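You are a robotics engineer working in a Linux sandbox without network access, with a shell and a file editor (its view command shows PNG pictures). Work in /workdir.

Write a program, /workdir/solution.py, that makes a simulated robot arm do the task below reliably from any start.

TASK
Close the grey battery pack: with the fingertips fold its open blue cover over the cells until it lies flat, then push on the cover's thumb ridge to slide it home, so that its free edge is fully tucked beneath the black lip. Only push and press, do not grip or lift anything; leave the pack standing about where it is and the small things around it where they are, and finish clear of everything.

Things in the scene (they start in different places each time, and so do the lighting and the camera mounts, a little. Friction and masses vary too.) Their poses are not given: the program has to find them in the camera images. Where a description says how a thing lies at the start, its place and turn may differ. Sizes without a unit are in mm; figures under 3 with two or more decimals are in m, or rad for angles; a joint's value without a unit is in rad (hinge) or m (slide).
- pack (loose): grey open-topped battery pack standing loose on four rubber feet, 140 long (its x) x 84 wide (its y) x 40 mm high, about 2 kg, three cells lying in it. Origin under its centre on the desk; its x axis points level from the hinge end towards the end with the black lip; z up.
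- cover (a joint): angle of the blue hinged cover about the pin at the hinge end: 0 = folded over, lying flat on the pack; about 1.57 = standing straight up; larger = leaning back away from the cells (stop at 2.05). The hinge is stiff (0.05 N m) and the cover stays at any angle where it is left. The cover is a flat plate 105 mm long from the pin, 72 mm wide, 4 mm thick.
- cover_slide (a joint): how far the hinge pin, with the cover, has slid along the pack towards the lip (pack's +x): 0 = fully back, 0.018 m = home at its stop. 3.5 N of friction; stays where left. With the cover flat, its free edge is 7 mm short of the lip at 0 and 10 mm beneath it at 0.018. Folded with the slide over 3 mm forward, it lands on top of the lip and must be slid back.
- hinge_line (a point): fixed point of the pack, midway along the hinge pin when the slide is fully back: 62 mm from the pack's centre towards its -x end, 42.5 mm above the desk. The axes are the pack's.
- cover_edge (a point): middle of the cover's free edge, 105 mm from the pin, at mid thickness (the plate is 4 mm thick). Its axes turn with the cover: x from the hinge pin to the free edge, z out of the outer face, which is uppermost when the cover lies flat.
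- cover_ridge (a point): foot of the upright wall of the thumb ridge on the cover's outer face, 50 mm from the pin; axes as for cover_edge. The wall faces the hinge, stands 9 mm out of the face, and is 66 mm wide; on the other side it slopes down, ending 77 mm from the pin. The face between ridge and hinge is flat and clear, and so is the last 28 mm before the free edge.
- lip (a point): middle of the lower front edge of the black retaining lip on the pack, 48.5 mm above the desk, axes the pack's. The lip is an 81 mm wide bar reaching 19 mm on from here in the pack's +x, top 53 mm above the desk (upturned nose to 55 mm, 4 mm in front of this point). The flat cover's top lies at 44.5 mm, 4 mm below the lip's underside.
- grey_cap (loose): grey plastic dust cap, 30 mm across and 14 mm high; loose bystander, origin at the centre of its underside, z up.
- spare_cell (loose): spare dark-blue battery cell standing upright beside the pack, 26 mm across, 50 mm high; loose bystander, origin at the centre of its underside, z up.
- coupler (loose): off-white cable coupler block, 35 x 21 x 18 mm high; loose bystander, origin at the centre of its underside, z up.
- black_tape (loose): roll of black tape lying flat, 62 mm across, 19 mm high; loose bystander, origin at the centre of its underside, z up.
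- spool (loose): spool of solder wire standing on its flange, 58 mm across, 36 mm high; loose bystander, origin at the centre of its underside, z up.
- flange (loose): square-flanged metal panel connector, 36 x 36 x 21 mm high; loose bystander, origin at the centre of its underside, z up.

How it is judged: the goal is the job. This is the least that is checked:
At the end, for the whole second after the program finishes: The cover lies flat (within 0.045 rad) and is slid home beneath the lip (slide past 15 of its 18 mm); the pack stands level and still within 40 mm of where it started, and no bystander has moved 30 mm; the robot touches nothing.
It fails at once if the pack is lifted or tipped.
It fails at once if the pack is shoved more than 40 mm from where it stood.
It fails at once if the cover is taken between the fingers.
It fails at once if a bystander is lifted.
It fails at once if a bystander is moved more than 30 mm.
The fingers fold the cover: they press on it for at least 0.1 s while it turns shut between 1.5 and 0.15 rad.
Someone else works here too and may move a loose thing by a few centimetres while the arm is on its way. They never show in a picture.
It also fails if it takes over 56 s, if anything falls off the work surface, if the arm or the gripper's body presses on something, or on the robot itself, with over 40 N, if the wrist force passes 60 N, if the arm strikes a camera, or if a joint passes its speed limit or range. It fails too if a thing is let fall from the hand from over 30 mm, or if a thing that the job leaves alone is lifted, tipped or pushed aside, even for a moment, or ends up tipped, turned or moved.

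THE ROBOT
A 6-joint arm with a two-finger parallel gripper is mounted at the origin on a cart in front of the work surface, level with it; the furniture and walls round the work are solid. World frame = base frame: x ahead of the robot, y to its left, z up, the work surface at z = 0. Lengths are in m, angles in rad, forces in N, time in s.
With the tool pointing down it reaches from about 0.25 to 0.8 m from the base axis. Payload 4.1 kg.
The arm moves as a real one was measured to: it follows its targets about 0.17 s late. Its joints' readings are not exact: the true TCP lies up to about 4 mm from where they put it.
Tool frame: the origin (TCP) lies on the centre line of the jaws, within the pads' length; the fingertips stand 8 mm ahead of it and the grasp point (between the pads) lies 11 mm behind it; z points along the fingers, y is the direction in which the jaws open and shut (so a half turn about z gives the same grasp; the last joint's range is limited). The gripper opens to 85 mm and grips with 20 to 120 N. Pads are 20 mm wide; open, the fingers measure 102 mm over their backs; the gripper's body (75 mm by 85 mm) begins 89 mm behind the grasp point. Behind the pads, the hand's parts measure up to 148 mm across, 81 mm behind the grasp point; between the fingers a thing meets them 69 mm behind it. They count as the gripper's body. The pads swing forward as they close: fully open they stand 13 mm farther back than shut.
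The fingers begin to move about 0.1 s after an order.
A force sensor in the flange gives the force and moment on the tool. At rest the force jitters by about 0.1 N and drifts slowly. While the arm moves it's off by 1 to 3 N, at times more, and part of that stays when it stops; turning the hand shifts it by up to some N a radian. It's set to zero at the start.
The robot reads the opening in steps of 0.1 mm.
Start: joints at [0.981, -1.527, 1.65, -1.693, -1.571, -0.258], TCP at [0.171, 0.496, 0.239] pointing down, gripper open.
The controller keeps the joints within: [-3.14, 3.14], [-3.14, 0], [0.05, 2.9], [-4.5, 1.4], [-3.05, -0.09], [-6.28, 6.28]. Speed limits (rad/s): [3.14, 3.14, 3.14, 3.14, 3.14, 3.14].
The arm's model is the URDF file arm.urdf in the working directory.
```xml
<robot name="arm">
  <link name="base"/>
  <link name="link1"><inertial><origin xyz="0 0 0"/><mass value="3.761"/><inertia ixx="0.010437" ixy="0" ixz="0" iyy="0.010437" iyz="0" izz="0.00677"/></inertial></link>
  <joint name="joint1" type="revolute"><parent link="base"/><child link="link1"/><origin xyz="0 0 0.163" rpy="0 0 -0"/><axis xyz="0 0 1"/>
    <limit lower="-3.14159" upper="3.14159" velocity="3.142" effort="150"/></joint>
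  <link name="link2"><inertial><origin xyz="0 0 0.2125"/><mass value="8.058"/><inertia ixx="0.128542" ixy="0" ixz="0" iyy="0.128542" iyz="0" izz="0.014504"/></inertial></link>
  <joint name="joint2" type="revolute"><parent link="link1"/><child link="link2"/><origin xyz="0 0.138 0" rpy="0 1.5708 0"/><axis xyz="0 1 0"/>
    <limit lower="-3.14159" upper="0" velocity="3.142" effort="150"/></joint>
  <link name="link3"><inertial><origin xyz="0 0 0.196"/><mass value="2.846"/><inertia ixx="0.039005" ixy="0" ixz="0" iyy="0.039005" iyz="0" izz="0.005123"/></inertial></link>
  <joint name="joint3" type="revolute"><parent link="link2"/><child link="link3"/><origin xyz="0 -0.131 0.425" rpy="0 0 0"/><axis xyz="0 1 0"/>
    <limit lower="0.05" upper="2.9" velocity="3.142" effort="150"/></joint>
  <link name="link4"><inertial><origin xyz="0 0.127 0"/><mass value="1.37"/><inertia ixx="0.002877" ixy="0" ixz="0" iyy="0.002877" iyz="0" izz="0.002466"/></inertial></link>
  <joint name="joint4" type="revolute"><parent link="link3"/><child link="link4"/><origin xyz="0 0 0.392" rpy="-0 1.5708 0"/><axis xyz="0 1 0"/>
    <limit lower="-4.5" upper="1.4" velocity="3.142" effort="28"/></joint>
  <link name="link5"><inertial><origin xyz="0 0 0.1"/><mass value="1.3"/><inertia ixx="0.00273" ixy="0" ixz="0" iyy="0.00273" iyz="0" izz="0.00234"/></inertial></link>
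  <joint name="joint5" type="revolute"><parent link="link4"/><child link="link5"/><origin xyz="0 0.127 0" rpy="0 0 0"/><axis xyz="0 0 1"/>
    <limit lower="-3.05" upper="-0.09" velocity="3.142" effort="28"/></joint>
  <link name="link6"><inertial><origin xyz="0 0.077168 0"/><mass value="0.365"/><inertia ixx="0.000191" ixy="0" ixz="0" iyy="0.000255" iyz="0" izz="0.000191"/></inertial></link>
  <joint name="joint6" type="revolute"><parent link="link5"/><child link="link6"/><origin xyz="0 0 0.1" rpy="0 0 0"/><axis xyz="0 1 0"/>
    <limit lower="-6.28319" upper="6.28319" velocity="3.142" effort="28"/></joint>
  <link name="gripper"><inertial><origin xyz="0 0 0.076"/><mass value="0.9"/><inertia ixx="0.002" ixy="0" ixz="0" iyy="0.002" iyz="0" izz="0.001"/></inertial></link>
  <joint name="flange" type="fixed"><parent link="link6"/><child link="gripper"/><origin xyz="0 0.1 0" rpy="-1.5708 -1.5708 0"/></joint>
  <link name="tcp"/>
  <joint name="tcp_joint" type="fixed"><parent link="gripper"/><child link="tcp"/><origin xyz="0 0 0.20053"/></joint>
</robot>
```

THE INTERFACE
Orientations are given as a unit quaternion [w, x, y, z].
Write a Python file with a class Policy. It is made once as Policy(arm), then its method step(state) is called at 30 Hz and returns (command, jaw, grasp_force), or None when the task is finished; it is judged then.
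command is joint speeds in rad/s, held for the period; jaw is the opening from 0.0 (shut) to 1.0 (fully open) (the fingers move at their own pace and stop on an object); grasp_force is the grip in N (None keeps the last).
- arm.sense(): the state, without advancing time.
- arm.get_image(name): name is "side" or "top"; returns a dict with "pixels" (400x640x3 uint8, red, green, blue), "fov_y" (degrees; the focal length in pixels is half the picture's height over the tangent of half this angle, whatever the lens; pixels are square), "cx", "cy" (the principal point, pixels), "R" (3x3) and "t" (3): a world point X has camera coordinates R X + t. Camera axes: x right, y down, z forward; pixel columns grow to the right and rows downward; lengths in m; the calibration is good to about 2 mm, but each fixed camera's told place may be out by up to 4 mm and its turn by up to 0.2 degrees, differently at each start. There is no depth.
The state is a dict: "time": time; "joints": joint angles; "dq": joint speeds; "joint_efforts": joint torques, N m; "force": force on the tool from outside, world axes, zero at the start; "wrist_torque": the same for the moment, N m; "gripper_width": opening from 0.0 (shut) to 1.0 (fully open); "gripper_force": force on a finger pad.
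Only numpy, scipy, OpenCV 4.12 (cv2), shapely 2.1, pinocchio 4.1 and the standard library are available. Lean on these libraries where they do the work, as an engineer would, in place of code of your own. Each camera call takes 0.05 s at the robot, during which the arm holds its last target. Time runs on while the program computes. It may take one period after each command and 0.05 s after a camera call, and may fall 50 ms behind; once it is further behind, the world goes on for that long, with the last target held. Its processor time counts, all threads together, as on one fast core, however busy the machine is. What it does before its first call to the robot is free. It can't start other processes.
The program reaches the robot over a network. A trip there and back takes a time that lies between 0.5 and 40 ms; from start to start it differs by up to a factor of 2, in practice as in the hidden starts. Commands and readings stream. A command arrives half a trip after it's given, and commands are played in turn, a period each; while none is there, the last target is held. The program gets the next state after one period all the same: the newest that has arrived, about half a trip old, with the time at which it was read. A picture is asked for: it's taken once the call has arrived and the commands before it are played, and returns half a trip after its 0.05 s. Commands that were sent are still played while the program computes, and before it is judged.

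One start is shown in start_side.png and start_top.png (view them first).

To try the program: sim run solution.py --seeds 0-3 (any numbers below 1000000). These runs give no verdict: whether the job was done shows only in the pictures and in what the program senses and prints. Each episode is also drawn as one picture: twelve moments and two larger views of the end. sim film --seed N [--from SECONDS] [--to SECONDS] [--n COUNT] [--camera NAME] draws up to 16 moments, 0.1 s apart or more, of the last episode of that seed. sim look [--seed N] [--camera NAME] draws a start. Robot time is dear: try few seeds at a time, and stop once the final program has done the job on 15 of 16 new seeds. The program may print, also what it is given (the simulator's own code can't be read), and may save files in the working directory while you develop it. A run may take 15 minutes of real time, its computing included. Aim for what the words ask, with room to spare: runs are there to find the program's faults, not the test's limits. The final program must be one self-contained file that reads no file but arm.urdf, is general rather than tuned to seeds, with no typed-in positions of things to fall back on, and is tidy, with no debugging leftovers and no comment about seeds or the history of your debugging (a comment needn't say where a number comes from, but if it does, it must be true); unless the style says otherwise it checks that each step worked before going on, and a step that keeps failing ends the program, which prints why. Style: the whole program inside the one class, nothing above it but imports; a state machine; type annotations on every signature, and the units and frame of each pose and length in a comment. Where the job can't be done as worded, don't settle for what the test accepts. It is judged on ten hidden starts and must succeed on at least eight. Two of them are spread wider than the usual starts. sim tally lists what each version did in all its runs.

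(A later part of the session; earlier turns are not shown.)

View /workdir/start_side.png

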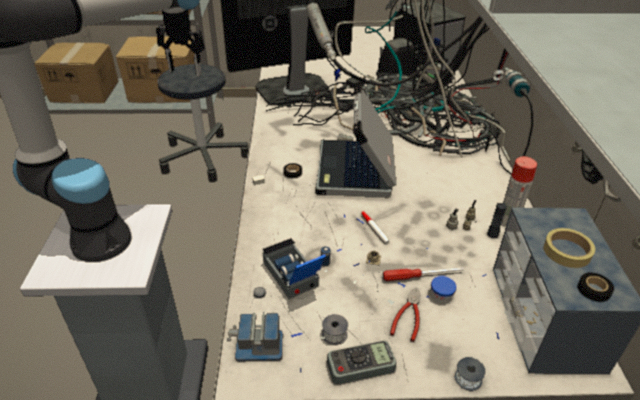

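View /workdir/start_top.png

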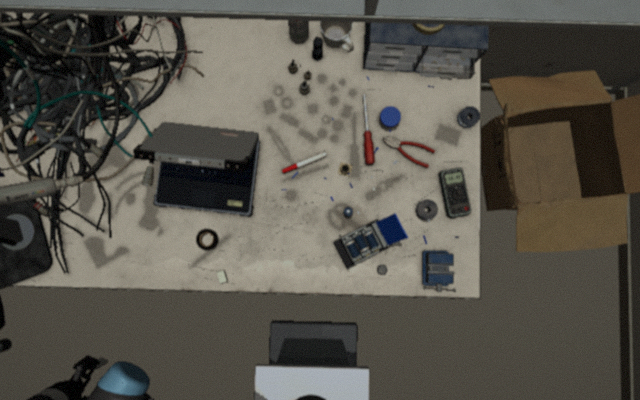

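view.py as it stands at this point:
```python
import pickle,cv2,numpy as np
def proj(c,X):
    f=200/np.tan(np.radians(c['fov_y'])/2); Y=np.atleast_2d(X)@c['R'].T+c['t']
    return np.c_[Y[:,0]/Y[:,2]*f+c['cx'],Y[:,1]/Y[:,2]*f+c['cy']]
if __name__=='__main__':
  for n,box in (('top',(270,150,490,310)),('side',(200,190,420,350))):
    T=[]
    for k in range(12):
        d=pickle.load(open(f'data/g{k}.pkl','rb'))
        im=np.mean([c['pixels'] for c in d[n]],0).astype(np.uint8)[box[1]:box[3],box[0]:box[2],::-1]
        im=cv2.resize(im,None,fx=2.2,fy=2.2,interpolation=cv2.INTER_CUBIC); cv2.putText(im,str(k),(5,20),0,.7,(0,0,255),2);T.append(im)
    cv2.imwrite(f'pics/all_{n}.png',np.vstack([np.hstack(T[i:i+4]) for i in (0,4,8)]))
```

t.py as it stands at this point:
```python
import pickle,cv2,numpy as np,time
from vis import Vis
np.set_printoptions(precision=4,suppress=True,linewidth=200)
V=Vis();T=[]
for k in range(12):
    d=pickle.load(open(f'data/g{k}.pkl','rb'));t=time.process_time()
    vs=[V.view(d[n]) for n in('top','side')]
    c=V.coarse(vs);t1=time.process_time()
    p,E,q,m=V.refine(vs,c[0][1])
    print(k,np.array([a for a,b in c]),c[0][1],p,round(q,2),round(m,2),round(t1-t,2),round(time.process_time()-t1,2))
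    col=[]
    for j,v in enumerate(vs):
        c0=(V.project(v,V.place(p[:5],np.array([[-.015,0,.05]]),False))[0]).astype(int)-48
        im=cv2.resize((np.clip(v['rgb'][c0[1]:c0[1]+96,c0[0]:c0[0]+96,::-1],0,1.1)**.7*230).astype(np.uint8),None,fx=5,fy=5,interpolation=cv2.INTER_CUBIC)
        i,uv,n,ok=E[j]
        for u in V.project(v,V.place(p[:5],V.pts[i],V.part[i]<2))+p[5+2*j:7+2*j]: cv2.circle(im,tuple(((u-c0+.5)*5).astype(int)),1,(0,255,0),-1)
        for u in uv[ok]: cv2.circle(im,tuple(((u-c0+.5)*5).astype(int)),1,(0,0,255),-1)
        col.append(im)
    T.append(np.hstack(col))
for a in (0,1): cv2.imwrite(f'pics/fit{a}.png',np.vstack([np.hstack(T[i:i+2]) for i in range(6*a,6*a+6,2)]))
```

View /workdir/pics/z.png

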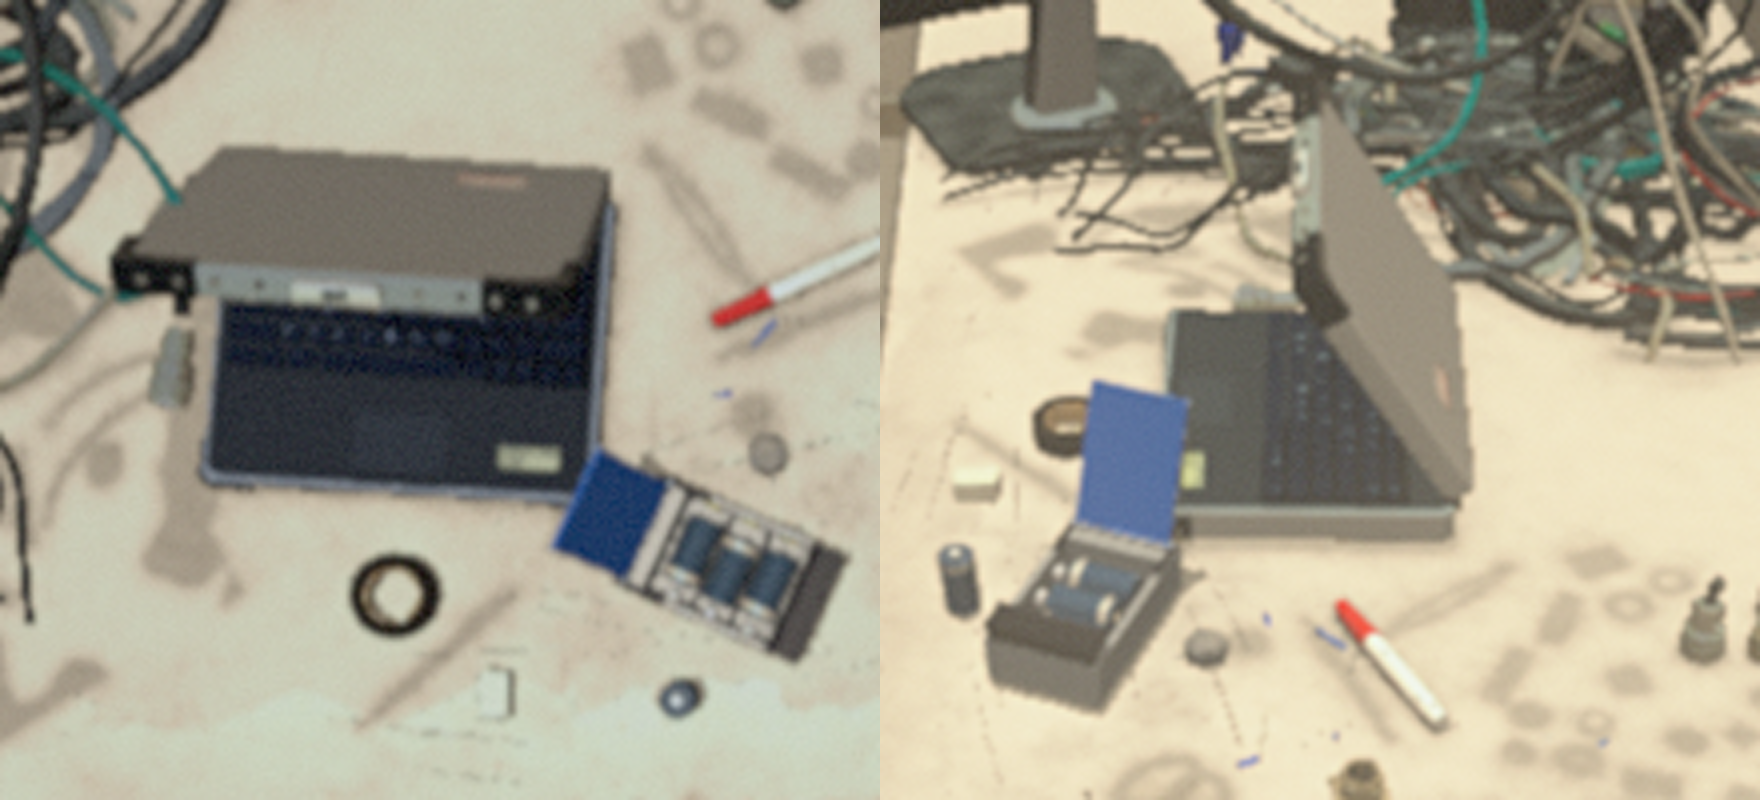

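```bash
cd /workdir; cat > v4.py <<'E'
import pickle,cv2,numpy as np
from view import proj
from scipy.optimize import least_squares
d=pickle.load(open('data/g10.pkl','rb'))
for a,b in(((555,316),(1295,290)),((115,290),(1292,100)),((575,497),(1178,512))):
  r=least_squares(lambda X:np.r_[proj(d['top'][0],X)[0]-(np.array(a)/4+(100,90)),proj(d['side'][0],X)[0]-((np.array(b)-(880,0))/4+(240,50))],[.6,.2,.1]);print(r.x,r.fun)
E
python3 v4.py
```

```text
[0.67202598 0.18262247 0.20775978] [-0.02923841 -0.71007218 -0.76278818  0.13956846]
[0.69346364 0.44941922 0.20955084] [-0.00560917 -0.17211834 -0.2118181   0.04049582]
[0.58224343 0.19890054 0.01157028] [-0.25242013 -3.15411253 -3.25664341  0.47599694]
```

```bash
cd /workdir; cat > solution.py <<'E'
import itertools
from collections import Counter
from typing import Any, Callable, Iterable, Optional

import cv2
import numpy as np
import pinocchio as pin
import shapely
from scipy.optimize import least_squares


class Policy:
    """Closes the battery pack with the shut fingertips: fold the cover, then slide it home.

    A state machine. Each state is a method that runs with the arm at rest, may start one
    motion, and names the state that follows it. After every stroke the arm withdraws and
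    `survey` decides from fresh pictures what is still to do.

    Units are m, rad, N and s. Frames and poses:
      world  the robot's base frame.
      pack   origin on the desk under the pack's centre, x towards the lip, z up.
      cover  origin on the hinge pin, x towards the free edge, z out of the outer face.
      pose   [x, y (m, world), yaw (rad, world), cover angle (rad), slide (m, pack x)].
      hand   [x, y, z of the fingertips' centre (m, world), heading of the tool's x (rad,
             world), lean from pointing down (rotation vector about world x and y, rad)].
    """

    PERIOD = 1 / 30  # s
    DEADLINE = 52.0  # s, after which the arm only withdraws
    MAX_TRIES = {"find": 3, "fold": 4, "pull_back": 3, "slide": 4}

    HINGE = np.array([-0.062, 0.0, 0.0425])  # m, pack frame, slide fully back
    COVER_LENGTH = 0.105  # m, cover x
    FACE = 0.002  # m, cover z of the outer face
    RIDGE_WALL = 0.050  # m, cover x
    SLIDE_TRAVEL = 0.018  # m, pack x
    SLIDE_HOME = 0.0155  # m, pack x: least slide seen in the pictures that counts as home
    SLIDE_FOULS = 0.002  # m, pack x: slide from which the cover may land on the lip
    FLAT = 0.06  # rad, largest cover angle seen in the pictures that counts as flat
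    ON_LIP = 0.20  # rad, a cover resting on the lip lies below this angle

    TIP_AHEAD = 0.008  # m, tool z from the TCP to the fingertips
    PAD_HALF = 0.010  # m, tool x from the centre to the side of the pads
    TRAVEL_HEIGHT = 0.25  # m, world z of the fingertips between places
    FAST, CAREFUL, FOLDING, FEELING = 0.40, 0.12, 0.07, 0.007  # m/s, top speeds of the fingertips
    TURN_RADIUS = 0.25  # m of travel that a turn of the hand by 1 rad is timed as
    TOUCH_FORCE = 4.0  # N, pressing down
    STOP_FORCE = 8.0  # N, pushing along the slide: well above its friction
    BUMP_FORCE = 14.0  # N, during a motion that should meet next to nothing

    GOOD_FIT = 0.6  # least share of the outline in sight that must lie on edges in the pictures
    MOVED = 0.005  # m, world: a larger shift of the cover calls for a new plan

    def __init__(self, arm: Any) -> None:
        self.arm = arm
        self.model = pin.buildModelFromUrdf("arm.urdf")
        self.data = self.model.createData()
        self.tcp = self.model.getFrameId("tcp")
        self.build_pack_model()

        self.state: Optional[Callable] = self.start
        self.sensed: dict = {}
        self.tries: Counter = Counter()
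        self.outcome = ""

        self.pose = np.zeros(5)
        self.shifts = np.zeros((2, 2))  # px, calibration error of each camera
        self.views: list[dict] = []
        self.stroke: Optional[Callable] = None  # state that begins the planned stroke
        self.entry = np.zeros(6)  # hand at which that stroke begins
        self.hover = np.zeros(6)  # hand above the entry, clear of the cover
        self.lean = np.zeros(2)  # rad, towards pack x and y, while the cover stands high

        self.joints = np.zeros(6)  # rad, as commanded
        self.hand = np.zeros(6)  # as commanded
        self.path: list[np.ndarray] = []  # hands still to command, one per period
        self.rest = 0  # periods still to wait for the arm to catch up
        self.forces: list[np.ndarray] = []  # N, world, latest readings
        self.tare = np.zeros(3)  # N, world
        self.limit = np.inf  # N
        self.against: Optional[np.ndarray] = None  # unit vector, world, along which the limit holds
        self.stopped = False  # whether the force limit ended the last motion

    def step(self, state: dict) -> Optional[tuple[np.ndarray, float, float]]:
        self.sensed = state
        self.forces = self.forces[-4:] + [np.asarray(state["force"])]
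        self.watch_force()
        if not self.path and not self.rest:
            if self.state is None:
                print(self.outcome)
                return None
            self.state = self.state()
        if self.path:
            self.hand = self.path.pop(0)
        elif self.rest:
            self.rest -= 1
        joints = self.solve_joints(self.hand, self.joints)
        speed = (joints - self.joints) / self.PERIOD
        speed /= max(1.0, np.abs(speed).max() / 2.5)
        self.joints = self.joints + speed * self.PERIOD
        return speed, 0.0, 20.0

    # ------------------------------------------------------------------ states

    def start(self) -> Optional[Callable]:
        self.joints = np.array(self.sensed["joints"])
        self.hand = self.hand_of(self.joints)
        return self.survey

    def survey(self) -> Optional[Callable]:
        """Find the pack from a clear view and choose the next stroke."""
        if not self.find_pack():
            if not self.may_try("find"):
                return None
            return self.withdraw if self.pose.any() else self.survey
        angle, slide = self.pose[3:]
        print(f"{self.sensed['time']:.1f} s: pack at {self.pose[:2].round(3)} m, yaw {self.pose[2]:.2f} rad, "
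              f"cover at {angle:.3f} rad, slide {1000 * slide:.1f} mm")
        if angle < self.FLAT and slide > self.SLIDE_HOME:
            self.outcome = "Done: the cover lies flat and is slid home."
            return None
        if angle < self.FLAT:
            job, plan = "slide", self.plan_slide
        elif angle < self.ON_LIP and slide > self.SLIDE_FOULS:
            job, plan = "pull_back", self.plan_pull_back
        else:
            job, plan = "fold", self.plan_fold
        if not self.may_try(job):
            return None
        plan()
        self.move([self.raised(self.hand), self.raised(self.hover), self.hover], self.FAST, self.BUMP_FORCE)
        return self.descend

    def descend(self) -> Optional[Callable]:
        if self.stopped or not self.pack_unmoved():
            return self.withdraw
        self.move([self.entry], self.CAREFUL, self.BUMP_FORCE / 2)
        return self.begin_stroke

    def begin_stroke(self) -> Optional[Callable]:
        if self.stopped or not self.pack_unmoved():
            return self.withdraw
        return self.stroke

    def fold(self) -> Optional[Callable]:
        """Sweep the cover round its hinge until just above where it could meet the lip."""
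        self.move(self.fold_arc(self.lean)[1:], self.FOLDING, self.BUMP_FORCE)
        return self.press_flat

    def press_flat(self) -> Optional[Callable]:
        if self.stopped:
            return self.withdraw
        self.feel_down()
        return self.withdraw

    def touch_face(self) -> Optional[Callable]:
        """Feel for the face behind the ridge, whose wall is too low to aim at by sight."""
        self.feel_down()
        return self.clear_face

    def clear_face(self) -> Optional[Callable]:
        if not self.stopped:
            print("The fingertips did not meet the cover.")
            return self.withdraw
        self.move([self.offset(self.hand, 0.0, 0.003)], self.CAREFUL)
        return self.push_ridge

    def push_ridge(self) -> Optional[Callable]:
        """Push until the slide's stop is felt, or a little past where it should be."""
        end = self.hand_at(self.HINGE[0] + self.RIDGE_WALL + self.SLIDE_TRAVEL - self.PAD_HALF + 0.010, self.hand[2])
        self.move([end], self.FEELING, self.STOP_FORCE, feeling=True)
        return self.leave_ridge

    def leave_ridge(self) -> Optional[Callable]:
        if not self.stopped:
            print("The slide's stop was not felt.")
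        self.move([self.offset(self.hand, -0.006, 0.002)], self.CAREFUL)
        return self.withdraw

    def touch_slope(self) -> Optional[Callable]:
        self.feel_down()
        return self.pull_back

    def pull_back(self) -> Optional[Callable]:
        """Wedge the fingertips against the ridge's slope, which draws the cover off the lip."""
        if self.stopped:
            self.move([self.offset(self.hand, -self.pose[4] - 0.010, 0.0)], 2 * self.FEELING, 25.0, feeling=True)
        return self.withdraw

    def withdraw(self) -> Optional[Callable]:
        """Rise straight up, then move to where both cameras see the whole pack."""
        self.move([self.raised(self.hand), self.viewpoint()], self.FAST)
        return self.survey

    def may_try(self, job: str) -> bool:
        """Count a try at `job`; if none is left, note why the program ends."""
        self.tries[job] += 1
        if self.tries[job] > self.MAX_TRIES[job]:
            self.outcome = f"Giving up: step '{job}' did not work in {self.MAX_TRIES[job]} tries."
        elif self.sensed["time"] > self.DEADLINE - 8.0:
            self.outcome = f"Giving up: no time is left for step '{job}'."
        return not self.outcome

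    # ---------------------------------------------------------------- planning

    def plan_fold(self) -> None:
        """Enter behind the cover, leaning the hand only as far as things nearby demand."""
        leans = self.grid((0.0, 0.25), (0.0, -0.25, 0.25, -0.5, 0.5))  # rad, towards pack x and y
        costs = [self.crowding(self.fold_arc(lean)[::3]) + 0.02 * np.linalg.norm(lean) for lean in leans]
        self.lean = leans[np.argmin(costs)]
        edge_height = self.HINGE[2] + self.COVER_LENGTH * np.sin(self.pose[3])  # m, world z
        self.set_stroke(self.fold, self.fold_arc(self.lean)[0], edge_height + 0.035)

    def plan_slide(self) -> None:
        """Enter above the flat face, midway between the hinge and the ridge."""
        x = self.HINGE[0] + self.pose[4] + self.RIDGE_WALL / 2 + 0.002  # m, pack frame
        self.set_stroke(self.touch_face, self.hand_at(x, self.HINGE[2] + self.FACE + 0.010), 0.085)

    def plan_pull_back(self) -> None:
        """Enter with the rear of the fingertips above the lower part of the ridge's slope."""
        x = self.HINGE[0] + self.pose[4] + 0.070 + self.PAD_HALF  # m, pack frame
        self.set_stroke(self.touch_slope, self.hand_at(x, 0.070), 0.095)

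    def set_stroke(self, stroke: Callable, entry: np.ndarray, hover_height: float) -> None:
        """`entry` is a hand; `hover_height` is in m, world z."""
        self.stroke, self.entry = stroke, entry
        self.hover = self.offset(entry, 0.0, max(hover_height - entry[2], 0.0))

    def fold_arc(self, lean: np.ndarray) -> list[np.ndarray]:
        """Hands from a standoff behind the cover to the end of the sweep; `lean` as self.lean.

        While the cover leans back its free edge rides on the side of the pads; past upright
        the fingertips' leading edge bears on the flat strip inside the free edge.
        """
        first = self.pose[3]
        hands = []
        for angle in np.linspace(first, min(first, 0.17), 25):
            tilt = lean * np.clip((angle - 0.5) / 0.8, 0.0, 1.0)
            inward = min(angle, np.pi / 2 - tilt[0])  # rad, from pack x: the line from tips to free edge
            depth = 0.019 + 0.015 * max(angle - np.pi / 2, 0.0)  # m, along that line
            edge = self.cover_to_pack(angle, self.pose[4], self.COVER_LENGTH, self.FACE)
            x = edge[0] - depth * np.cos(inward) - self.PAD_HALF * np.cos(tilt[0])  # m, pack frame
            z = edge[1] - depth * np.sin(inward) + self.PAD_HALF * np.sin(tilt[0])  # m, pack frame
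            hands.append(self.hand_at(x, z, tilt))
        normal = min(first, np.pi / 2 + 0.25)  # rad, cover angle whose normal the standoff lies on
        return [self.offset(hands[0], -0.020 * np.sin(normal), 0.020 * np.cos(normal))] + hands

    def crowding(self, hands: list[np.ndarray]) -> float:
        """Largest share of the hand's wide parts that neither camera shows to be in free space."""
        parts = self.grid((-0.035, 0.0, 0.035), np.linspace(-0.08, 0.08, 7), (-0.065, -0.095))  # m, tool, from the tips
        points = np.array([hand[:3] + parts @ self.rotation(hand).T for hand in hands])  # m, world
        doubt = np.ones(points.shape[:2])
        for view in self.views:
            covered = (view["grey"] < 0.7).astype(np.float32)
            if view["name"] == "top":
                for hull in self.hulls(view, self.pose):
                    cv2.fillConvexPoly(covered, shapely.get_coordinates(hull.buffer(3)).astype(np.int32), 0.0)
            doubt *= self.sample(cv2.blur(covered, (7, 7)), self.project(view, points))
        return float(doubt.mean(axis=1).max())

    def viewpoint(self) -> np.ndarray:
        """The nearest hand, on the robot's side of the pack, that hides none of it."""
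        reach, bearing = np.hypot(*self.pose[:2]), np.arctan2(self.pose[1], self.pose[0])  # m, rad, world
        hands, costs = [], []
        for back, turn in self.grid((0.12, 0.20), (-0.5, -0.25, 0.0, 0.25, 0.5)):
            radius = np.clip(reach - back, 0.33, 0.50)  # m, from the base axis
            hand = np.array([radius * np.cos(bearing + turn), radius * np.sin(bearing + turn),
                             self.TRAVEL_HEIGHT, self.hand[3], 0.0, 0.0])
            joints = self.solve_joints(hand, self.joints)
            hidden = sum(self.arm_outline(view, joints).intersection(
                shapely.union_all(self.hulls(view, self.pose)).buffer(8)).area for view in self.views)  # px^2
            hands.append(hand)
            costs.append(np.linalg.norm(hand[:2] - self.hand[:2]) + 0.002 * hidden)
        return hands[np.argmin(costs)]

    def hand_at(self, x: float, z: float, lean: Iterable[float] = (0.0, 0.0)) -> np.ndarray:
        """The hand with its tips at (x, 0, z) (m, pack frame), leaning towards pack x and y (rad)."""
        yaw = self.pose[2]
        turn = pin.rpy.rpyToMatrix(0.0, 0.0, yaw)[:2, :2]
        heading = yaw + np.pi * np.round((self.hand[3] - yaw) / np.pi)
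        towards = turn @ lean
        return np.r_[self.pose[:2] + turn @ (x, 0.0), z, heading, -towards[1], towards[0]]

    def offset(self, hand: np.ndarray, forward: float, up: float) -> np.ndarray:
        """`hand` shifted along pack x and z (m)."""
        return hand + np.array([forward * np.cos(self.pose[2]), forward * np.sin(self.pose[2]), up, 0.0, 0.0, 0.0])

    def raised(self, hand: np.ndarray) -> np.ndarray:
        return self.offset(hand, 0.0, self.TRAVEL_HEIGHT - hand[2])

    # ------------------------------------------------------------------ motion

    def move(self, hands: list[np.ndarray], speed: float, limit: float = np.inf, feeling: bool = False) -> None:
        """Start a motion through `hands` at up to `speed` (m/s) that ends if the force passes `limit` (N).

        A feeling motion is straight, keeps an even speed and heeds only the force opposing it.
        """
        knots = np.array([self.hand, *hands])
        legs = np.linalg.norm(np.diff(knots, axis=0) * np.repeat([1.0, self.TURN_RADIUS], 3), axis=1)
        along = np.r_[0.0, np.cumsum(legs)]  # m
        even = np.linspace(0.0, along[-1], int(along[-1] / speed / self.PERIOD) + 2)
        path = np.column_stack([np.interp(even, along, column) for column in knots.T])
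        window = np.hanning(5 if feeling else 13)[1:-1]  # rounds off the start, the corners and the end
        padded = np.pad(path, ((len(window) - 1,) * 2, (0, 0)), mode="edge")
        self.path = list(np.column_stack([np.convolve(column, window / window.sum(), "valid") for column in padded.T]))
        self.rest = 9
        self.tare, self.limit, self.stopped = np.mean(self.forces, axis=0), limit, False
        course = knots[-1, :3] - knots[0, :3]
        self.against = -course / np.linalg.norm(course) if feeling else None

    def feel_down(self) -> None:
        """Lower the fingertips until they press on the cover, at most a little below its flat face."""
        drop = self.hand[2] - (self.HINGE[2] + self.FACE - 0.008)  # m
        self.move([self.offset(self.hand, 0.0, -drop)], self.FEELING, self.TOUCH_FORCE, feeling=True)

    def watch_force(self) -> None:
        """At the force limit, end the motion and take the target back to where the lagging arm is."""
        force = np.mean(self.forces[-2:], axis=0) - self.tare
        load = np.linalg.norm(force) if self.against is None else force @ self.against
        if load > self.limit:
            here = self.hand_of(np.asarray(self.sensed["joints"]))
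            periods = 1 + int(np.linalg.norm(here[:3] - self.hand[:3]) / self.FAST / self.PERIOD)
            self.path = list(np.linspace(self.hand, here, periods + 1)[1:])
            self.rest, self.limit, self.stopped = 6, np.inf, True

    def rotation(self, hand: np.ndarray) -> np.ndarray:
        """The tool's axes in the world frame."""
        return pin.exp3(np.array([hand[4], hand[5], 0.0])) @ pin.rpy.rpyToMatrix(np.pi, 0.0, hand[3])

    def hand_of(self, joints: np.ndarray) -> np.ndarray:
        """The hand at `joints` (rad), with its heading within half a turn of the commanded one."""
        pin.framesForwardKinematics(self.model, self.data, joints)
        tool = self.data.oMf[self.tcp]
        lean = pin.log3(pin.Quaternion.FromTwoVectors(np.array([0.0, 0.0, -1.0]), tool.rotation[:, 2].copy()).matrix())
        level = pin.exp3(-lean) @ tool.rotation
        heading = np.unwrap([self.hand[3], np.arctan2(level[1, 0], level[0, 0])])[1]
        return np.r_[tool.translation + self.TIP_AHEAD * tool.rotation[:, 2], heading, lean[:2]]

    def solve_joints(self, hand: np.ndarray, guess: np.ndarray) -> np.ndarray:
        """Joints (rad) near `guess` that give `hand`."""
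        rotation = self.rotation(hand)
        goal = pin.SE3(rotation, hand[:3] - self.TIP_AHEAD * rotation[:, 2])
        joints = guess.copy()
        for _ in range(20):
            pin.framesForwardKinematics(self.model, self.data, joints)
            error = pin.log6(self.data.oMf[self.tcp].actInv(goal)).vector
            if np.linalg.norm(error) < 1e-6:
                break
            jacobian = pin.computeFrameJacobian(self.model, self.data, joints, self.tcp)
            change = jacobian.T @ np.linalg.solve(jacobian @ jacobian.T + 1e-5 * np.eye(6), error)
            joints += change / max(1.0, np.abs(change).max() / 0.4)
        return np.clip(joints, self.model.lowerPositionLimit + 0.02, self.model.upperPositionLimit - 0.02)

    # ------------------------------------------------------------------ vision

    def build_pack_model(self) -> None:
        """Four convex parts, and points about 4 mm apart along their edges."""
        plate = self.grid((0.0, self.COVER_LENGTH), (-0.036, 0.036), (-self.FACE, self.FACE))  # m, cover frame
        ridge = self.grid((self.RIDGE_WALL, 0.077), (-0.033, 0.033), (0.0, 0.011))  # m, cover frame
        ridge[[5, 7], 2] = self.FACE
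        lip = self.grid((0.046, 0.069), (-0.0405, 0.0405), (0.040, 0.053))  # m, pack frame
        lip[:4, 2] = (0.052, 0.055, 0.052, 0.055)
        body = self.grid((-0.070, 0.070), (-0.042, 0.042), (0.003, 0.040))  # m, pack frame
        self.parts = [(plate, True), (ridge, True), (lip, False), (body, False)]  # corners, on the cover?
        points, tangents, on_cover = [], [], []
        for corners, moves in self.parts:
            for i, j in itertools.combinations(range(8), 2):
                if i ^ j in (1, 2, 4):
                    length = np.linalg.norm(corners[j] - corners[i])
                    for point in np.linspace(corners[i], corners[j], int(length / 0.004) + 2)[1:-1]:
                        points.append(point)
                        tangents.append((corners[j] - corners[i]) / length)
                        on_cover.append(moves)
        self.points, self.tangents, self.on_cover = np.array(points), np.array(tangents), np.array(on_cover)

    def find_pack(self) -> bool:
        """Search the whole work area; on success update the pose."""
        self.views = [self.take_view(name) for name in ("top", "side")]
        guesses = self.rough_poses() + ([self.pose] if self.pose.any() else [])
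        fits = [self.fit_outline(self.views, guess, np.zeros((2, 2)), 0.3) for guess in guesses]
        if not fits or max(fit[2] for fit in fits) < self.GOOD_FIT:
            print("The pack was not recognised in the pictures.")
            return False
        self.pose, self.shifts, _ = max(fits, key=lambda fit: fit[2])
        return True

    def pack_unmoved(self) -> bool:
        """Whether what the arm leaves in sight of the pack is still where the plan has it."""
        views = [self.take_view(name) for name in ("top", "side")]
        pose, _, quality = self.fit_outline(views, self.pose, self.shifts, 3.0)
        plate = self.parts[0][0]
        shift = np.linalg.norm(self.place(pose, plate, True) - self.place(self.pose, plate, True), axis=1).mean()
        if quality < 0.8 * self.GOOD_FIT or shift > self.MOVED:
            print("The pack is no longer where it was seen.")
            return False
        return True

    def take_view(self, name: str) -> dict:
        """A camera's calibration and feature images, with colours relative to the bare desk's."""
        shots = [self.arm.get_image(name) for _ in range(2)]
        shot = shots[0]
        rgb = np.mean([each["pixels"] for each in shots], axis=0, dtype=np.float32)
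        colours = rgb[::4, ::4].reshape(-1, 3)
        rgb /= np.median(colours[colours.sum(axis=1) >= np.percentile(colours.sum(axis=1), 80)], axis=0)
        view = {"name": name, "R": shot["R"], "t": shot["t"], "centre": np.array([shot["cx"], shot["cy"]]),
                "focal": len(rgb) / 2 / np.tan(np.radians(shot["fov_y"]) / 2), "rgb": rgb,
                "grey": cv2.transform(rgb, np.full((1, 3), 1 / 3)),
                "blue": cv2.transform(rgb, np.array([[-0.5, -0.5, 1.0]]))}
        view["arm"] = self.arm_outline(view, self.joints)
        return view

    def arm_outline(self, view: dict, joints: np.ndarray) -> shapely.Geometry:
        """The pixels that the arm may cover at `joints` (rad)."""
        pin.framesForwardKinematics(self.model, self.data, joints)
        tool = self.data.oMf[self.tcp]
        # Balls as (centre in m, world; radius in m); the arm is the hulls of consecutive ones.
        links = [(self.data.oMi[i].translation, 0.07) for i in range(2, 7)]
        links += [(tool.act(np.array([0.0, 0.0, -0.2])), 0.06), (tool.act(np.array([0.0, 0.0, -0.11])), 0.05)]
        fingers = [(tool.act(np.array([0.0, y, z])), radius)
                   for y, z, radius in ((-0.045, -0.08, 0.03), (0.045, -0.08, 0.03), (0.0, -0.003, 0.02))]
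        hulls = []
        for balls in [*itertools.pairwise(links), fingers]:
            discs = [shapely.Point(self.project(view, centre)).buffer(
                radius * view["focal"] / (view["R"] @ centre + view["t"])[2], 4) for centre, radius in balls]
            hulls.append(shapely.GeometryCollection(discs).convex_hull)
        return shapely.union_all(hulls)

    def rough_poses(self) -> list[np.ndarray]:
        """The best poses on a coarse grid round the places that both cameras see as strongly blue."""
        blues = []
        for view in self.views:
            red, green, blue = cv2.split(cv2.GaussianBlur(view["rgb"], (0, 0), 0.7))
            blues.append(np.clip(((blue - np.maximum(red, green)) / (blue + 0.1) - 0.15) / 0.15, 0.0, 1.0))
        area = np.dstack(np.meshgrid(np.arange(0.2, 0.85, 0.005), np.arange(-0.6, 0.6, 0.005)))  # m, world
        spread = [cv2.GaussianBlur(blue, (0, 0), 4) for blue in blues]
        votes = np.zeros(area.shape[:2], np.float32)
        for height in (0.045, 0.07, 0.095):  # m, world z that the cover's middle may have
            level = np.dstack([area, np.full(votes.shape, height)])
            top, side = (self.sample(blue, self.project(view, level)) for view, blue in zip(self.views, spread))
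            votes = np.maximum(votes, top * side)
        votes = cv2.GaussianBlur(votes, (0, 0), 2)
        peaks = (votes == cv2.dilate(votes, np.ones((9, 9)))) & (votes > 0.01)
        places = area[peaks][np.argsort(-votes[peaks])[:4]]

        # Probe points: the first two sets in m, cover frame; the others in m, pack frame.
        on_plate = self.grid((0.01, 0.05, 0.09), (-0.028, 0.0, 0.028), (0.0,))
        off_plate = np.r_[self.grid((0.02, 0.05, 0.095), (-0.046, 0.046), (0.0,)),
                          self.grid((-0.012, 0.117), (-0.02, 0.02), (0.0,))]
        on_lip = self.grid((0.058,), (-0.03, 0.0, 0.03), (0.053,))
        on_body = self.grid((-0.05, 0.0, 0.05), (-0.036, 0.036), (0.04,))
        off_body = np.r_[self.grid((-0.05, 0.0, 0.05), (-0.056, 0.056), (0.02,)),
                         self.grid((0.086,), (-0.03, 0.0, 0.03), (0.02,))]
        probes = []
        for view, blue in zip(self.views, blues):
            blue = cv2.GaussianBlur(blue, (0, 0), 1.5)
            dark = cv2.GaussianBlur(np.clip(1.0 - view["grey"], 0.0, 1.0), (0, 0), 1.5)
            probes += [(view, blue, on_plate, True), (view, -blue, off_plate, True),
                       (view, dark * (1.0 - blue), on_lip, False), (view, dark / 2, on_body, False),
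                       (view, -dark, off_body, False)]
        steps = np.linspace(-0.018, 0.018, 5)  # m, world
        stances = self.grid(np.arange(36) * np.pi / 18, (0.0, 0.25, 0.6, 1.0, 1.3, 1.55, 1.7, 1.85, 2.0), (0.0,))
        stances = np.r_[stances, self.grid(np.arange(36) * np.pi / 18, (0.0, 0.12), (0.014,))]
        around = np.array([(*step, *stance) for step in self.grid(steps, steps) for stance in stances])
        middle = np.array([[self.COVER_LENGTH / 2, 0.0, 0.0]])  # m, cover frame
        around[:, :2] -= self.place(around * (0, 0, 1, 1, 1), middle, True)[:, 0, :2]
        best = []
        for place in places:
            poses = around + np.r_[place, 0.0, 0.0, 0.0]
            scores = sum(self.sample(image, self.project(view, self.place(poses, points, moves))).mean(axis=1)
                         for view, image, points, moves in probes)
            best.append((scores.max(), poses[scores.argmax()]))
        return [pose for _, pose in sorted(best, key=lambda each: -each[0])[:2]]

    def fit_outline(self, views: list[dict], pose: np.ndarray, shifts: np.ndarray,
                    stiffness: float) -> tuple[np.ndarray, np.ndarray, float]:
        """Pull the model's outline onto the pictures' edges, starting from `pose`.

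        Each picture may slip from its `shifts` (px), held by `stiffness`, to absorb its camera's
        calibration error. Returns the pose, the shifts and the share of the outline that matched.
        """
        start = np.r_[pose, shifts.ravel()]
        scale = np.array([0.002, 0.002, 0.03, 0.03, 0.002, 1.0, 1.0, 1.0, 1.0])  # about a pixel's worth
        hold = np.repeat([0.05, stiffness], [5, 4]) / scale

        def misses(values: np.ndarray) -> np.ndarray:
            """Distance (px) of each outline point from its edge."""
            world = self.place(values[:5], self.points, self.on_cover)
            return np.concatenate([((self.project(view, world[index]) + shift - found) * normals).sum(axis=1)
                                   for view, shift, (index, found, normals, _)
                                   in zip(views, values[5:].reshape(2, 2), matches)])

        values = start
        for reach in (5.0, 4.0, 3.0, 2.5, 2.5):  # px
            matches = [self.match_edges(view, values[:5], shift, reach)
                       for view, shift in zip(views, values[5:].reshape(2, 2))]
            strong = np.concatenate([match[3] for match in matches])
            for _ in range(2):
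                weights = strong / np.hypot(1.0, misses(values) / (reach / 5))
                values = least_squares(lambda v: np.r_[weights * misses(v), hold * (v - start)],
                                       values, x_scale=scale, max_nfev=3).x
        matched = strong & (np.abs(misses(values)) < 1.0)
        return values[:5], values[5:].reshape(2, 2), matched.sum() / max(len(matched), 1)

    def match_edges(self, view: dict, pose: np.ndarray, shift: np.ndarray,
                    reach: float) -> tuple[np.ndarray, np.ndarray, np.ndarray, np.ndarray]:
        """Look up to `reach` (px) across the outline for the end of the blue cover or the dark body.

        Returns the outline points' indices, their edges (px), outward normals and which edges are clear.
        """
        plate, ridge, lip, box = self.hulls(view, pose)
        cover, body = plate | ridge, lip | box
        pixels = self.project(view, self.place(pose, self.points, self.on_cover))
        tangents = self.project(view, self.place(pose, self.points + 0.001 * self.tangents, self.on_cover)) - pixels
        lengths = np.linalg.norm(tangents, axis=1)
        normals = tangents[:, ::-1] * (1, -1) / (lengths[:, None] + 1e-9)
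        ahead, behind = (np.where(self.on_cover, shapely.contains_xy(cover, side), shapely.contains_xy(body, side))
                         for side in (pixels + 0.05 * normals, pixels - 0.05 * normals))
        normals[ahead] *= -1
        hidden = shapely.contains_xy(view["arm"], pixels)
        hidden |= ~self.on_cover & shapely.contains_xy(cover.buffer(2), pixels)
        if pose[3] < self.ON_LIP:
            hidden |= self.on_cover & shapely.contains_xy(lip.buffer(1.5), pixels)
        index = np.flatnonzero((ahead != behind) & (lengths > 0.15) & ~hidden)
        pixels, normals, on_cover = pixels[index] + shift, normals[index], self.on_cover[index]
        if not len(index):
            return index, pixels, normals, np.zeros(0, bool)

        across = np.arange(-reach - 1, reach + 1.01, 0.25)  # px
        lines = pixels[:, None] + across[:, None] * normals[:, None]
        profiles = np.where(on_cover[:, None], -self.sample(view["blue"], lines), self.sample(view["grey"], lines))
        rises, across = profiles[:, 8:] - profiles[:, :-8], across[4:-4]
        peaks = np.argmax(rises * np.exp(-0.5 * (across / reach) ** 2), axis=1)
        heights = rises[np.arange(len(index)), peaks]
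        crests = np.clip(rises - 0.6 * heights[:, None], 0.0, None) * (np.abs(across - across[peaks, None]) < 1.6)
        distances = crests @ across / (crests.sum(axis=1) + 1e-9)
        return index, pixels + distances[:, None] * normals, normals, heights > np.where(on_cover, 0.05, 0.10)

    def hulls(self, view: dict, pose: np.ndarray) -> list[shapely.Geometry]:
        """Outlines (px) of the plate, the ridge, the lip and the body."""
        return [shapely.multipoints(self.project(view, self.place(pose, corners, moves))).convex_hull
                for corners, moves in self.parts]

    def cover_to_pack(self, angle: Any, slide: Any, x: Any, z: Any) -> tuple[Any, Any]:
        """Pack x and z (m) of cover x and z (m), for the cover's `angle` (rad) and `slide` (m)."""
        return (self.HINGE[0] + slide + x * np.cos(angle) - z * np.sin(angle),
                self.HINGE[2] + x * np.sin(angle) + z * np.cos(angle))

    def place(self, poses: np.ndarray, points: np.ndarray, on_cover: bool | np.ndarray) -> np.ndarray:
        """World places (m), for one pose or many, of `points` (m, cover frame if `on_cover`, else pack)."""
        east, north, yaw, angle, slide = (poses[..., i, None] for i in range(5))
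        x, y, z = points.T
        turned_x, turned_z = self.cover_to_pack(angle, slide, x, z)
        x, z = np.where(on_cover, turned_x, x), np.where(on_cover, turned_z, z)
        return np.stack([east + x * np.cos(yaw) - y * np.sin(yaw), north + x * np.sin(yaw) + y * np.cos(yaw), z], -1)

    @staticmethod
    def project(view: dict, points: np.ndarray) -> np.ndarray:
        """Pixels of `points` (m, world)."""
        seen = (points.reshape(-1, 3) @ view["R"].T + view["t"]).reshape(points.shape)
        return seen[..., :2] / seen[..., 2:] * view["focal"] + view["centre"]

    @staticmethod
    def sample(image: np.ndarray, pixels: np.ndarray) -> np.ndarray:
        return cv2.remap(image, pixels.astype(np.float32), None, cv2.INTER_LINEAR, borderMode=cv2.BORDER_REPLICATE)

    @staticmethod
    def grid(*axes: Iterable[float]) -> np.ndarray:
        """Every combination of the axes' values, one per row."""
        return np.array(list(itertools.product(*axes)))
E
cat > t.py <<'E'
import pickle,cv2,numpy as np,time
from solution import Policy
np.set_printoptions(precision=4,suppress=True,linewidth=200)
class A:
    def __init__(s,d): s.d=d;s.i=0
    def get_image(s,n): s.i+=1;return s.d[n][s.i%3]
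for k in range(12):
    d=pickle.load(open(f'data/g{k}.pkl','rb'));P=Policy(A(d));P.sensed=d['st'];P.forces=[np.zeros(3)];P.start();t=time.process_time()
    P.survey();t1=time.process_time()
    print('  ',k,P.shifts.ravel(),P.fit_outline(P.views,P.pose,P.shifts,3)[2],P.lean,round(P.crowding(P.fold_arc(np.zeros(2))[::3]),3),round(P.crowding(P.fold_arc(P.lean)[::3]),3),round(t1-t,2),len(P.path)/30,P.viewpoint()[:2],P.pack_unmoved())
E
python3 t.py
```

```text
0.0 s: pack at [ 0.563 -0.087] m, yaw 0.79 rad, cover at 1.931 rad, slide 1.7 mm
   0 [-0.8099 -0.4018 -0.1555 -0.1927] 0.8593350383631714 [0. 0.] 0.003 0.003 1.3 2.5 [0.3475 0.1255] True
0.0 s: pack at [0.565 0.07 ] m, yaw 3.52 rad, cover at 1.870 rad, slide -1.7 mm
   1 [-4.8102  1.5887  0.5471 -0.5382] 0.8787185354691075 [0.  0.5] 0.281 0.115 1.46 2.3333333333333335 [0.3645 0.2626] True
0.0 s: pack at [ 0.545 -0.093] m, yaw 3.05 rad, cover at 1.674 rad, slide -0.3 mm
   2 [1.7187 0.0751 0.4504 2.9794] 0.8654970760233918 [0. 0.] 0.029 0.029 1.45 2.7 [0.3335 0.1146] True
0.0 s: pack at [ 0.565 -0.048] m, yaw 1.12 rad, cover at 1.866 rad, slide 0.7 mm
   3 [ 3.4126 -0.6106  0.2314  1.4849] 0.7289156626506024 [0.   0.25] 0.041 0.021 1.24 2.466666666666667 [0.3356 0.1478] True
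0.0 s: pack at [ 0.481 -0.031] m, yaw 4.33 rad, cover at 1.805 rad, slide -0.9 mm
   4 [ 0.3178  1.0228 -0.44    1.2688] 0.8956521739130435 [0. 0.] 0.038 0.038 1.35 1.9666666666666666 [0.3278 0.1527] True
0.0 s: pack at [ 0.624 -0.079] m, yaw 0.52 rad, cover at 1.928 rad, slide -0.4 mm
   5 [3.9171 0.1027 0.6705 3.6443] 0.8859649122807017 [0. 0.] 0.05 0.05 1.58 2.466666666666667 [0.3993 0.1567] True
0.0 s: pack at [0.493 0.053] m, yaw 1.11 rad, cover at 2.005 rad, slide 0.3 mm
   6 [6.4498 1.3935 0.2336 2.9847] 0.883495145631068 [ 0.  -0.5] 0.14 0.065 1.8 2.2 [0.3089 0.2144] True
0.0 s: pack at [ 0.512 -0.06 ] m, yaw 3.41 rad, cover at 1.976 rad, slide -0.3 mm
   7 [ 0.2091 -0.5232 -0.9116  0.6465] 0.8597402597402597 [0.   0.25] 0.06 0.053 1.93 2.5 [0.306  0.1235] True
0.0 s: pack at [ 0.517 -0.125] m, yaw 5.64 rad, cover at 1.823 rad, slide -0.9 mm
   8 [-0.7956 -0.6575 -1.4487 -0.3675] 0.8960244648318043 [0.25 0.25] 0.133 0.036 1.09 2.3 [0.3202 0.0861] True
0.0 s: pack at [ 0.498 -0.155] m, yaw 5.56 rad, cover at 1.888 rad, slide 0.0 mm
   9 [ 4.1755 -0.0625 -2.7268  2.5316] 0.8419452887537994 [0.25 0.5 ] 0.265 0.055 1.59 2.3333333333333335 [0.3236 0.0648] True
0.0 s: pack at [0.525 0.084] m, yaw 4.28 rad, cover at 1.943 rad, slide -3.6 mm
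   10 [-1.552   1.0421 -0.4306  0.9337] 0.9555555555555556 [ 0.25 -0.5 ] 0.205 0.05 1.6 1.9333333333333333 [0.3251 0.2518] True
0.0 s: pack at [ 0.495 -0.085] m, yaw 1.91 rad, cover at 1.699 rad, slide 1.3 mm
   11 [2.4647 1.5181 0.9275 0.467 ] 0.8240740740740741 [ 0.   -0.25] 0.029 0.014 1.79 2.566666666666667 [0.3123 0.1067] True
```

```bash
cd /workdir; sed -i 's/np.zeros((2, 2)), 0.3)/np.zeros((2, 2)), 2.0)/; s/self.pose, self.shifts, 3.0)/self.pose, self.shifts, 6.0)/; s/+ 0.02 \* np.linalg.norm(lean)/+ 0.1 * np.linalg.norm(lean)/' solution.py; OMP_NUM_THREADS=1 OPENBLAS_NUM_THREADS=1 python3 -m cProfile -s tottime t.py | head -50
```

```text
0.0 s: pack at [ 0.563 -0.085] m, yaw 0.79 rad, cover at 1.932 rad, slide 1.6 mm
   0 [-0.1845 -0.2901 -0.2455  0.2225] 0.8618925831202046 [0. 0.] 0.003 0.003 0.68 2.466666666666667 [0.3472 0.1265] True
0.0 s: pack at [0.564 0.08 ] m, yaw 3.53 rad, cover at 1.870 rad, slide -1.9 mm
   1 [-1.1425  0.9767  1.0123  1.4599] 0.8808933002481389 [0.25 0.5 ] 0.324 0.144 0.49 2.3 [0.3604 0.2684] True
0.0 s: pack at [ 0.545 -0.1  ] m, yaw 3.05 rad, cover at 1.673 rad, slide -0.1 mm
   2 [-0.5038  0.2365  0.2261  0.7764] 0.8501440922190202 [0. 0.] 0.027 0.027 0.69 2.7 [0.3366 0.1111] True
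0.0 s: pack at [ 0.566 -0.056] m, yaw 1.11 rad, cover at 1.863 rad, slide 1.0 mm
   3 [ 0.5154 -0.1303 -0.0914 -0.5066] 0.7237237237237237 [0.   0.25] 0.071 0.018 0.65 2.466666666666667 [0.3392 0.1437] True
0.0 s: pack at [ 0.479 -0.033] m, yaw 4.33 rad, cover at 1.808 rad, slide -0.7 mm
   4 [-0.3957  0.3054  0.2523  0.6785] 0.9101449275362319 [0. 0.] 0.04 0.04 0.49 1.9666666666666666 [0.3269 0.1506] True
0.0 s: pack at [ 0.624 -0.09 ] m, yaw 0.52 rad, cover at 1.926 rad, slide 0.0 mm
   5 [-0.0264  0.2416  0.2189  0.3268] 0.8508771929824561 [0. 0.] 0.052 0.052 0.64 2.5 [0.4036 0.1501] True
0.0 s: pack at [0.492 0.038] m, yaw 1.12 rad, cover at 1.997 rad, slide 0.4 mm
   6 [ 0.8291  0.7337  0.6294 -0.8656] 0.8501291989664083 [ 0.25 -0.25] 0.149 0.084 0.75 2.2333333333333334 [0.3131 0.2034] True
0.0 s: pack at [ 0.511 -0.061] m, yaw 3.41 rad, cover at 1.977 rad, slide -0.2 mm
   7 [-0.1962 -0.6645 -0.641   0.302 ] 0.8571428571428571 [0. 0.] 0.055 0.055 0.52 2.466666666666667 [0.3063 0.1228] True
0.0 s: pack at [ 0.515 -0.124] m, yaw 5.64 rad, cover at 1.822 rad, slide -1.0 mm
   8 [-0.1643 -0.9534 -0.8503  0.0125] 0.8960244648318043 [0.25 0.25] 0.14 0.036 0.42 2.3 [0.3186 0.0862] True
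0.0 s: pack at [ 0.495 -0.165] m, yaw 5.56 rad, cover at 1.888 rad, slide 0.8 mm
   9 [ 0.5914 -1.0901 -1.0086 -0.4086] 0.8373493975903614 [0.25 0.5 ] 0.29 0.056 0.53 2.3666666666666667 [0.3248 0.0585] True
0.0 s: pack at [0.522 0.086] m, yaw 4.28 rad, cover at 1.944 rad, slide -3.7 mm
   10 [-0.7876  0.2784  0.3185  1.1975] 0.9691516709511568 [ 0.25 -0.5 ] 0.201 0.047 0.6 1.9 [0.3227 0.2521] True
0.0 s: pack at [ 0.495 -0.09 ] m, yaw 1.91 rad, cover at 1.697 rad, slide 1.6 mm
   11 [ 0.694   1.1033  0.98   -0.7287] 0.8173374613003096 [0. 0.] 0.03 0.03 0.55 2.566666666666667 [0.3132 0.1039] True
         3169406 function calls (3137452 primitive calls) in 10.865 seconds

   Ordered by: internal time

   ncalls  tottime  percall  cumtime  percall filename:lineno(function)
    39412    1.812    0.000    1.859    0.000 solution.py:556(project)
    19840    1.281    0.000    2.748    0.000 solution.py:548(place)
    23740    0.901    0.000    0.901    0.000 solution.py:543(cover_to_pack)
    19840    0.479    0.000    0.502    0.000 shape_base.py:380(stack)
    51967    0.398    0.000    0.398    0.000 {method 'reduce' of 'numpy.ufunc' objects}
     1780    0.363    0.000    0.363    0.000 {remap}
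    14928    0.355    0.000    1.761    0.000 solution.py:485(misses)
       12    0.269    0.022    4.145    0.345 solution.py:428(rough_poses)
    18454    0.235    0.000    0.328    0.000 _index_tricks_impl.py:344(__getitem__)
     5662    0.193    0.000    0.235    0.000 constructive.py:136(buffer)
      480    0.183    0.000    0.927    0.002 solution.py:504(match_edges)
    94/90    0.165    0.002    0.171    0.002 {built-in method _imp.create_dynamic}
      108    0.137    0.001    0.137    0.001 {GaussianBlur}
     2926    0.137    0.000    0.138    0.000 predicates.py:1249(contains_xy)
      288    0.132    0.000    0.132    0.000 {blur}
      528    0.116    0.000    0.117    0.000 set_operations.py:463(union_all)
    23687    0.114    0.000    0.114    0.000 {method 'astype' of 'numpy.ndarray' objects}
29276/25820    0.100    0.000    0.883    0.000 decorators.py:73(wrapped)
   106706    0.093    0.000    0.096    0.000 {built-in method numpy.array}
      960    0.088    0.000    0.146    0.000 _decomp_svd.py:16(svd)
       48    0.081    0.002    0.432    0.009 solution.py:398(take_view)
```

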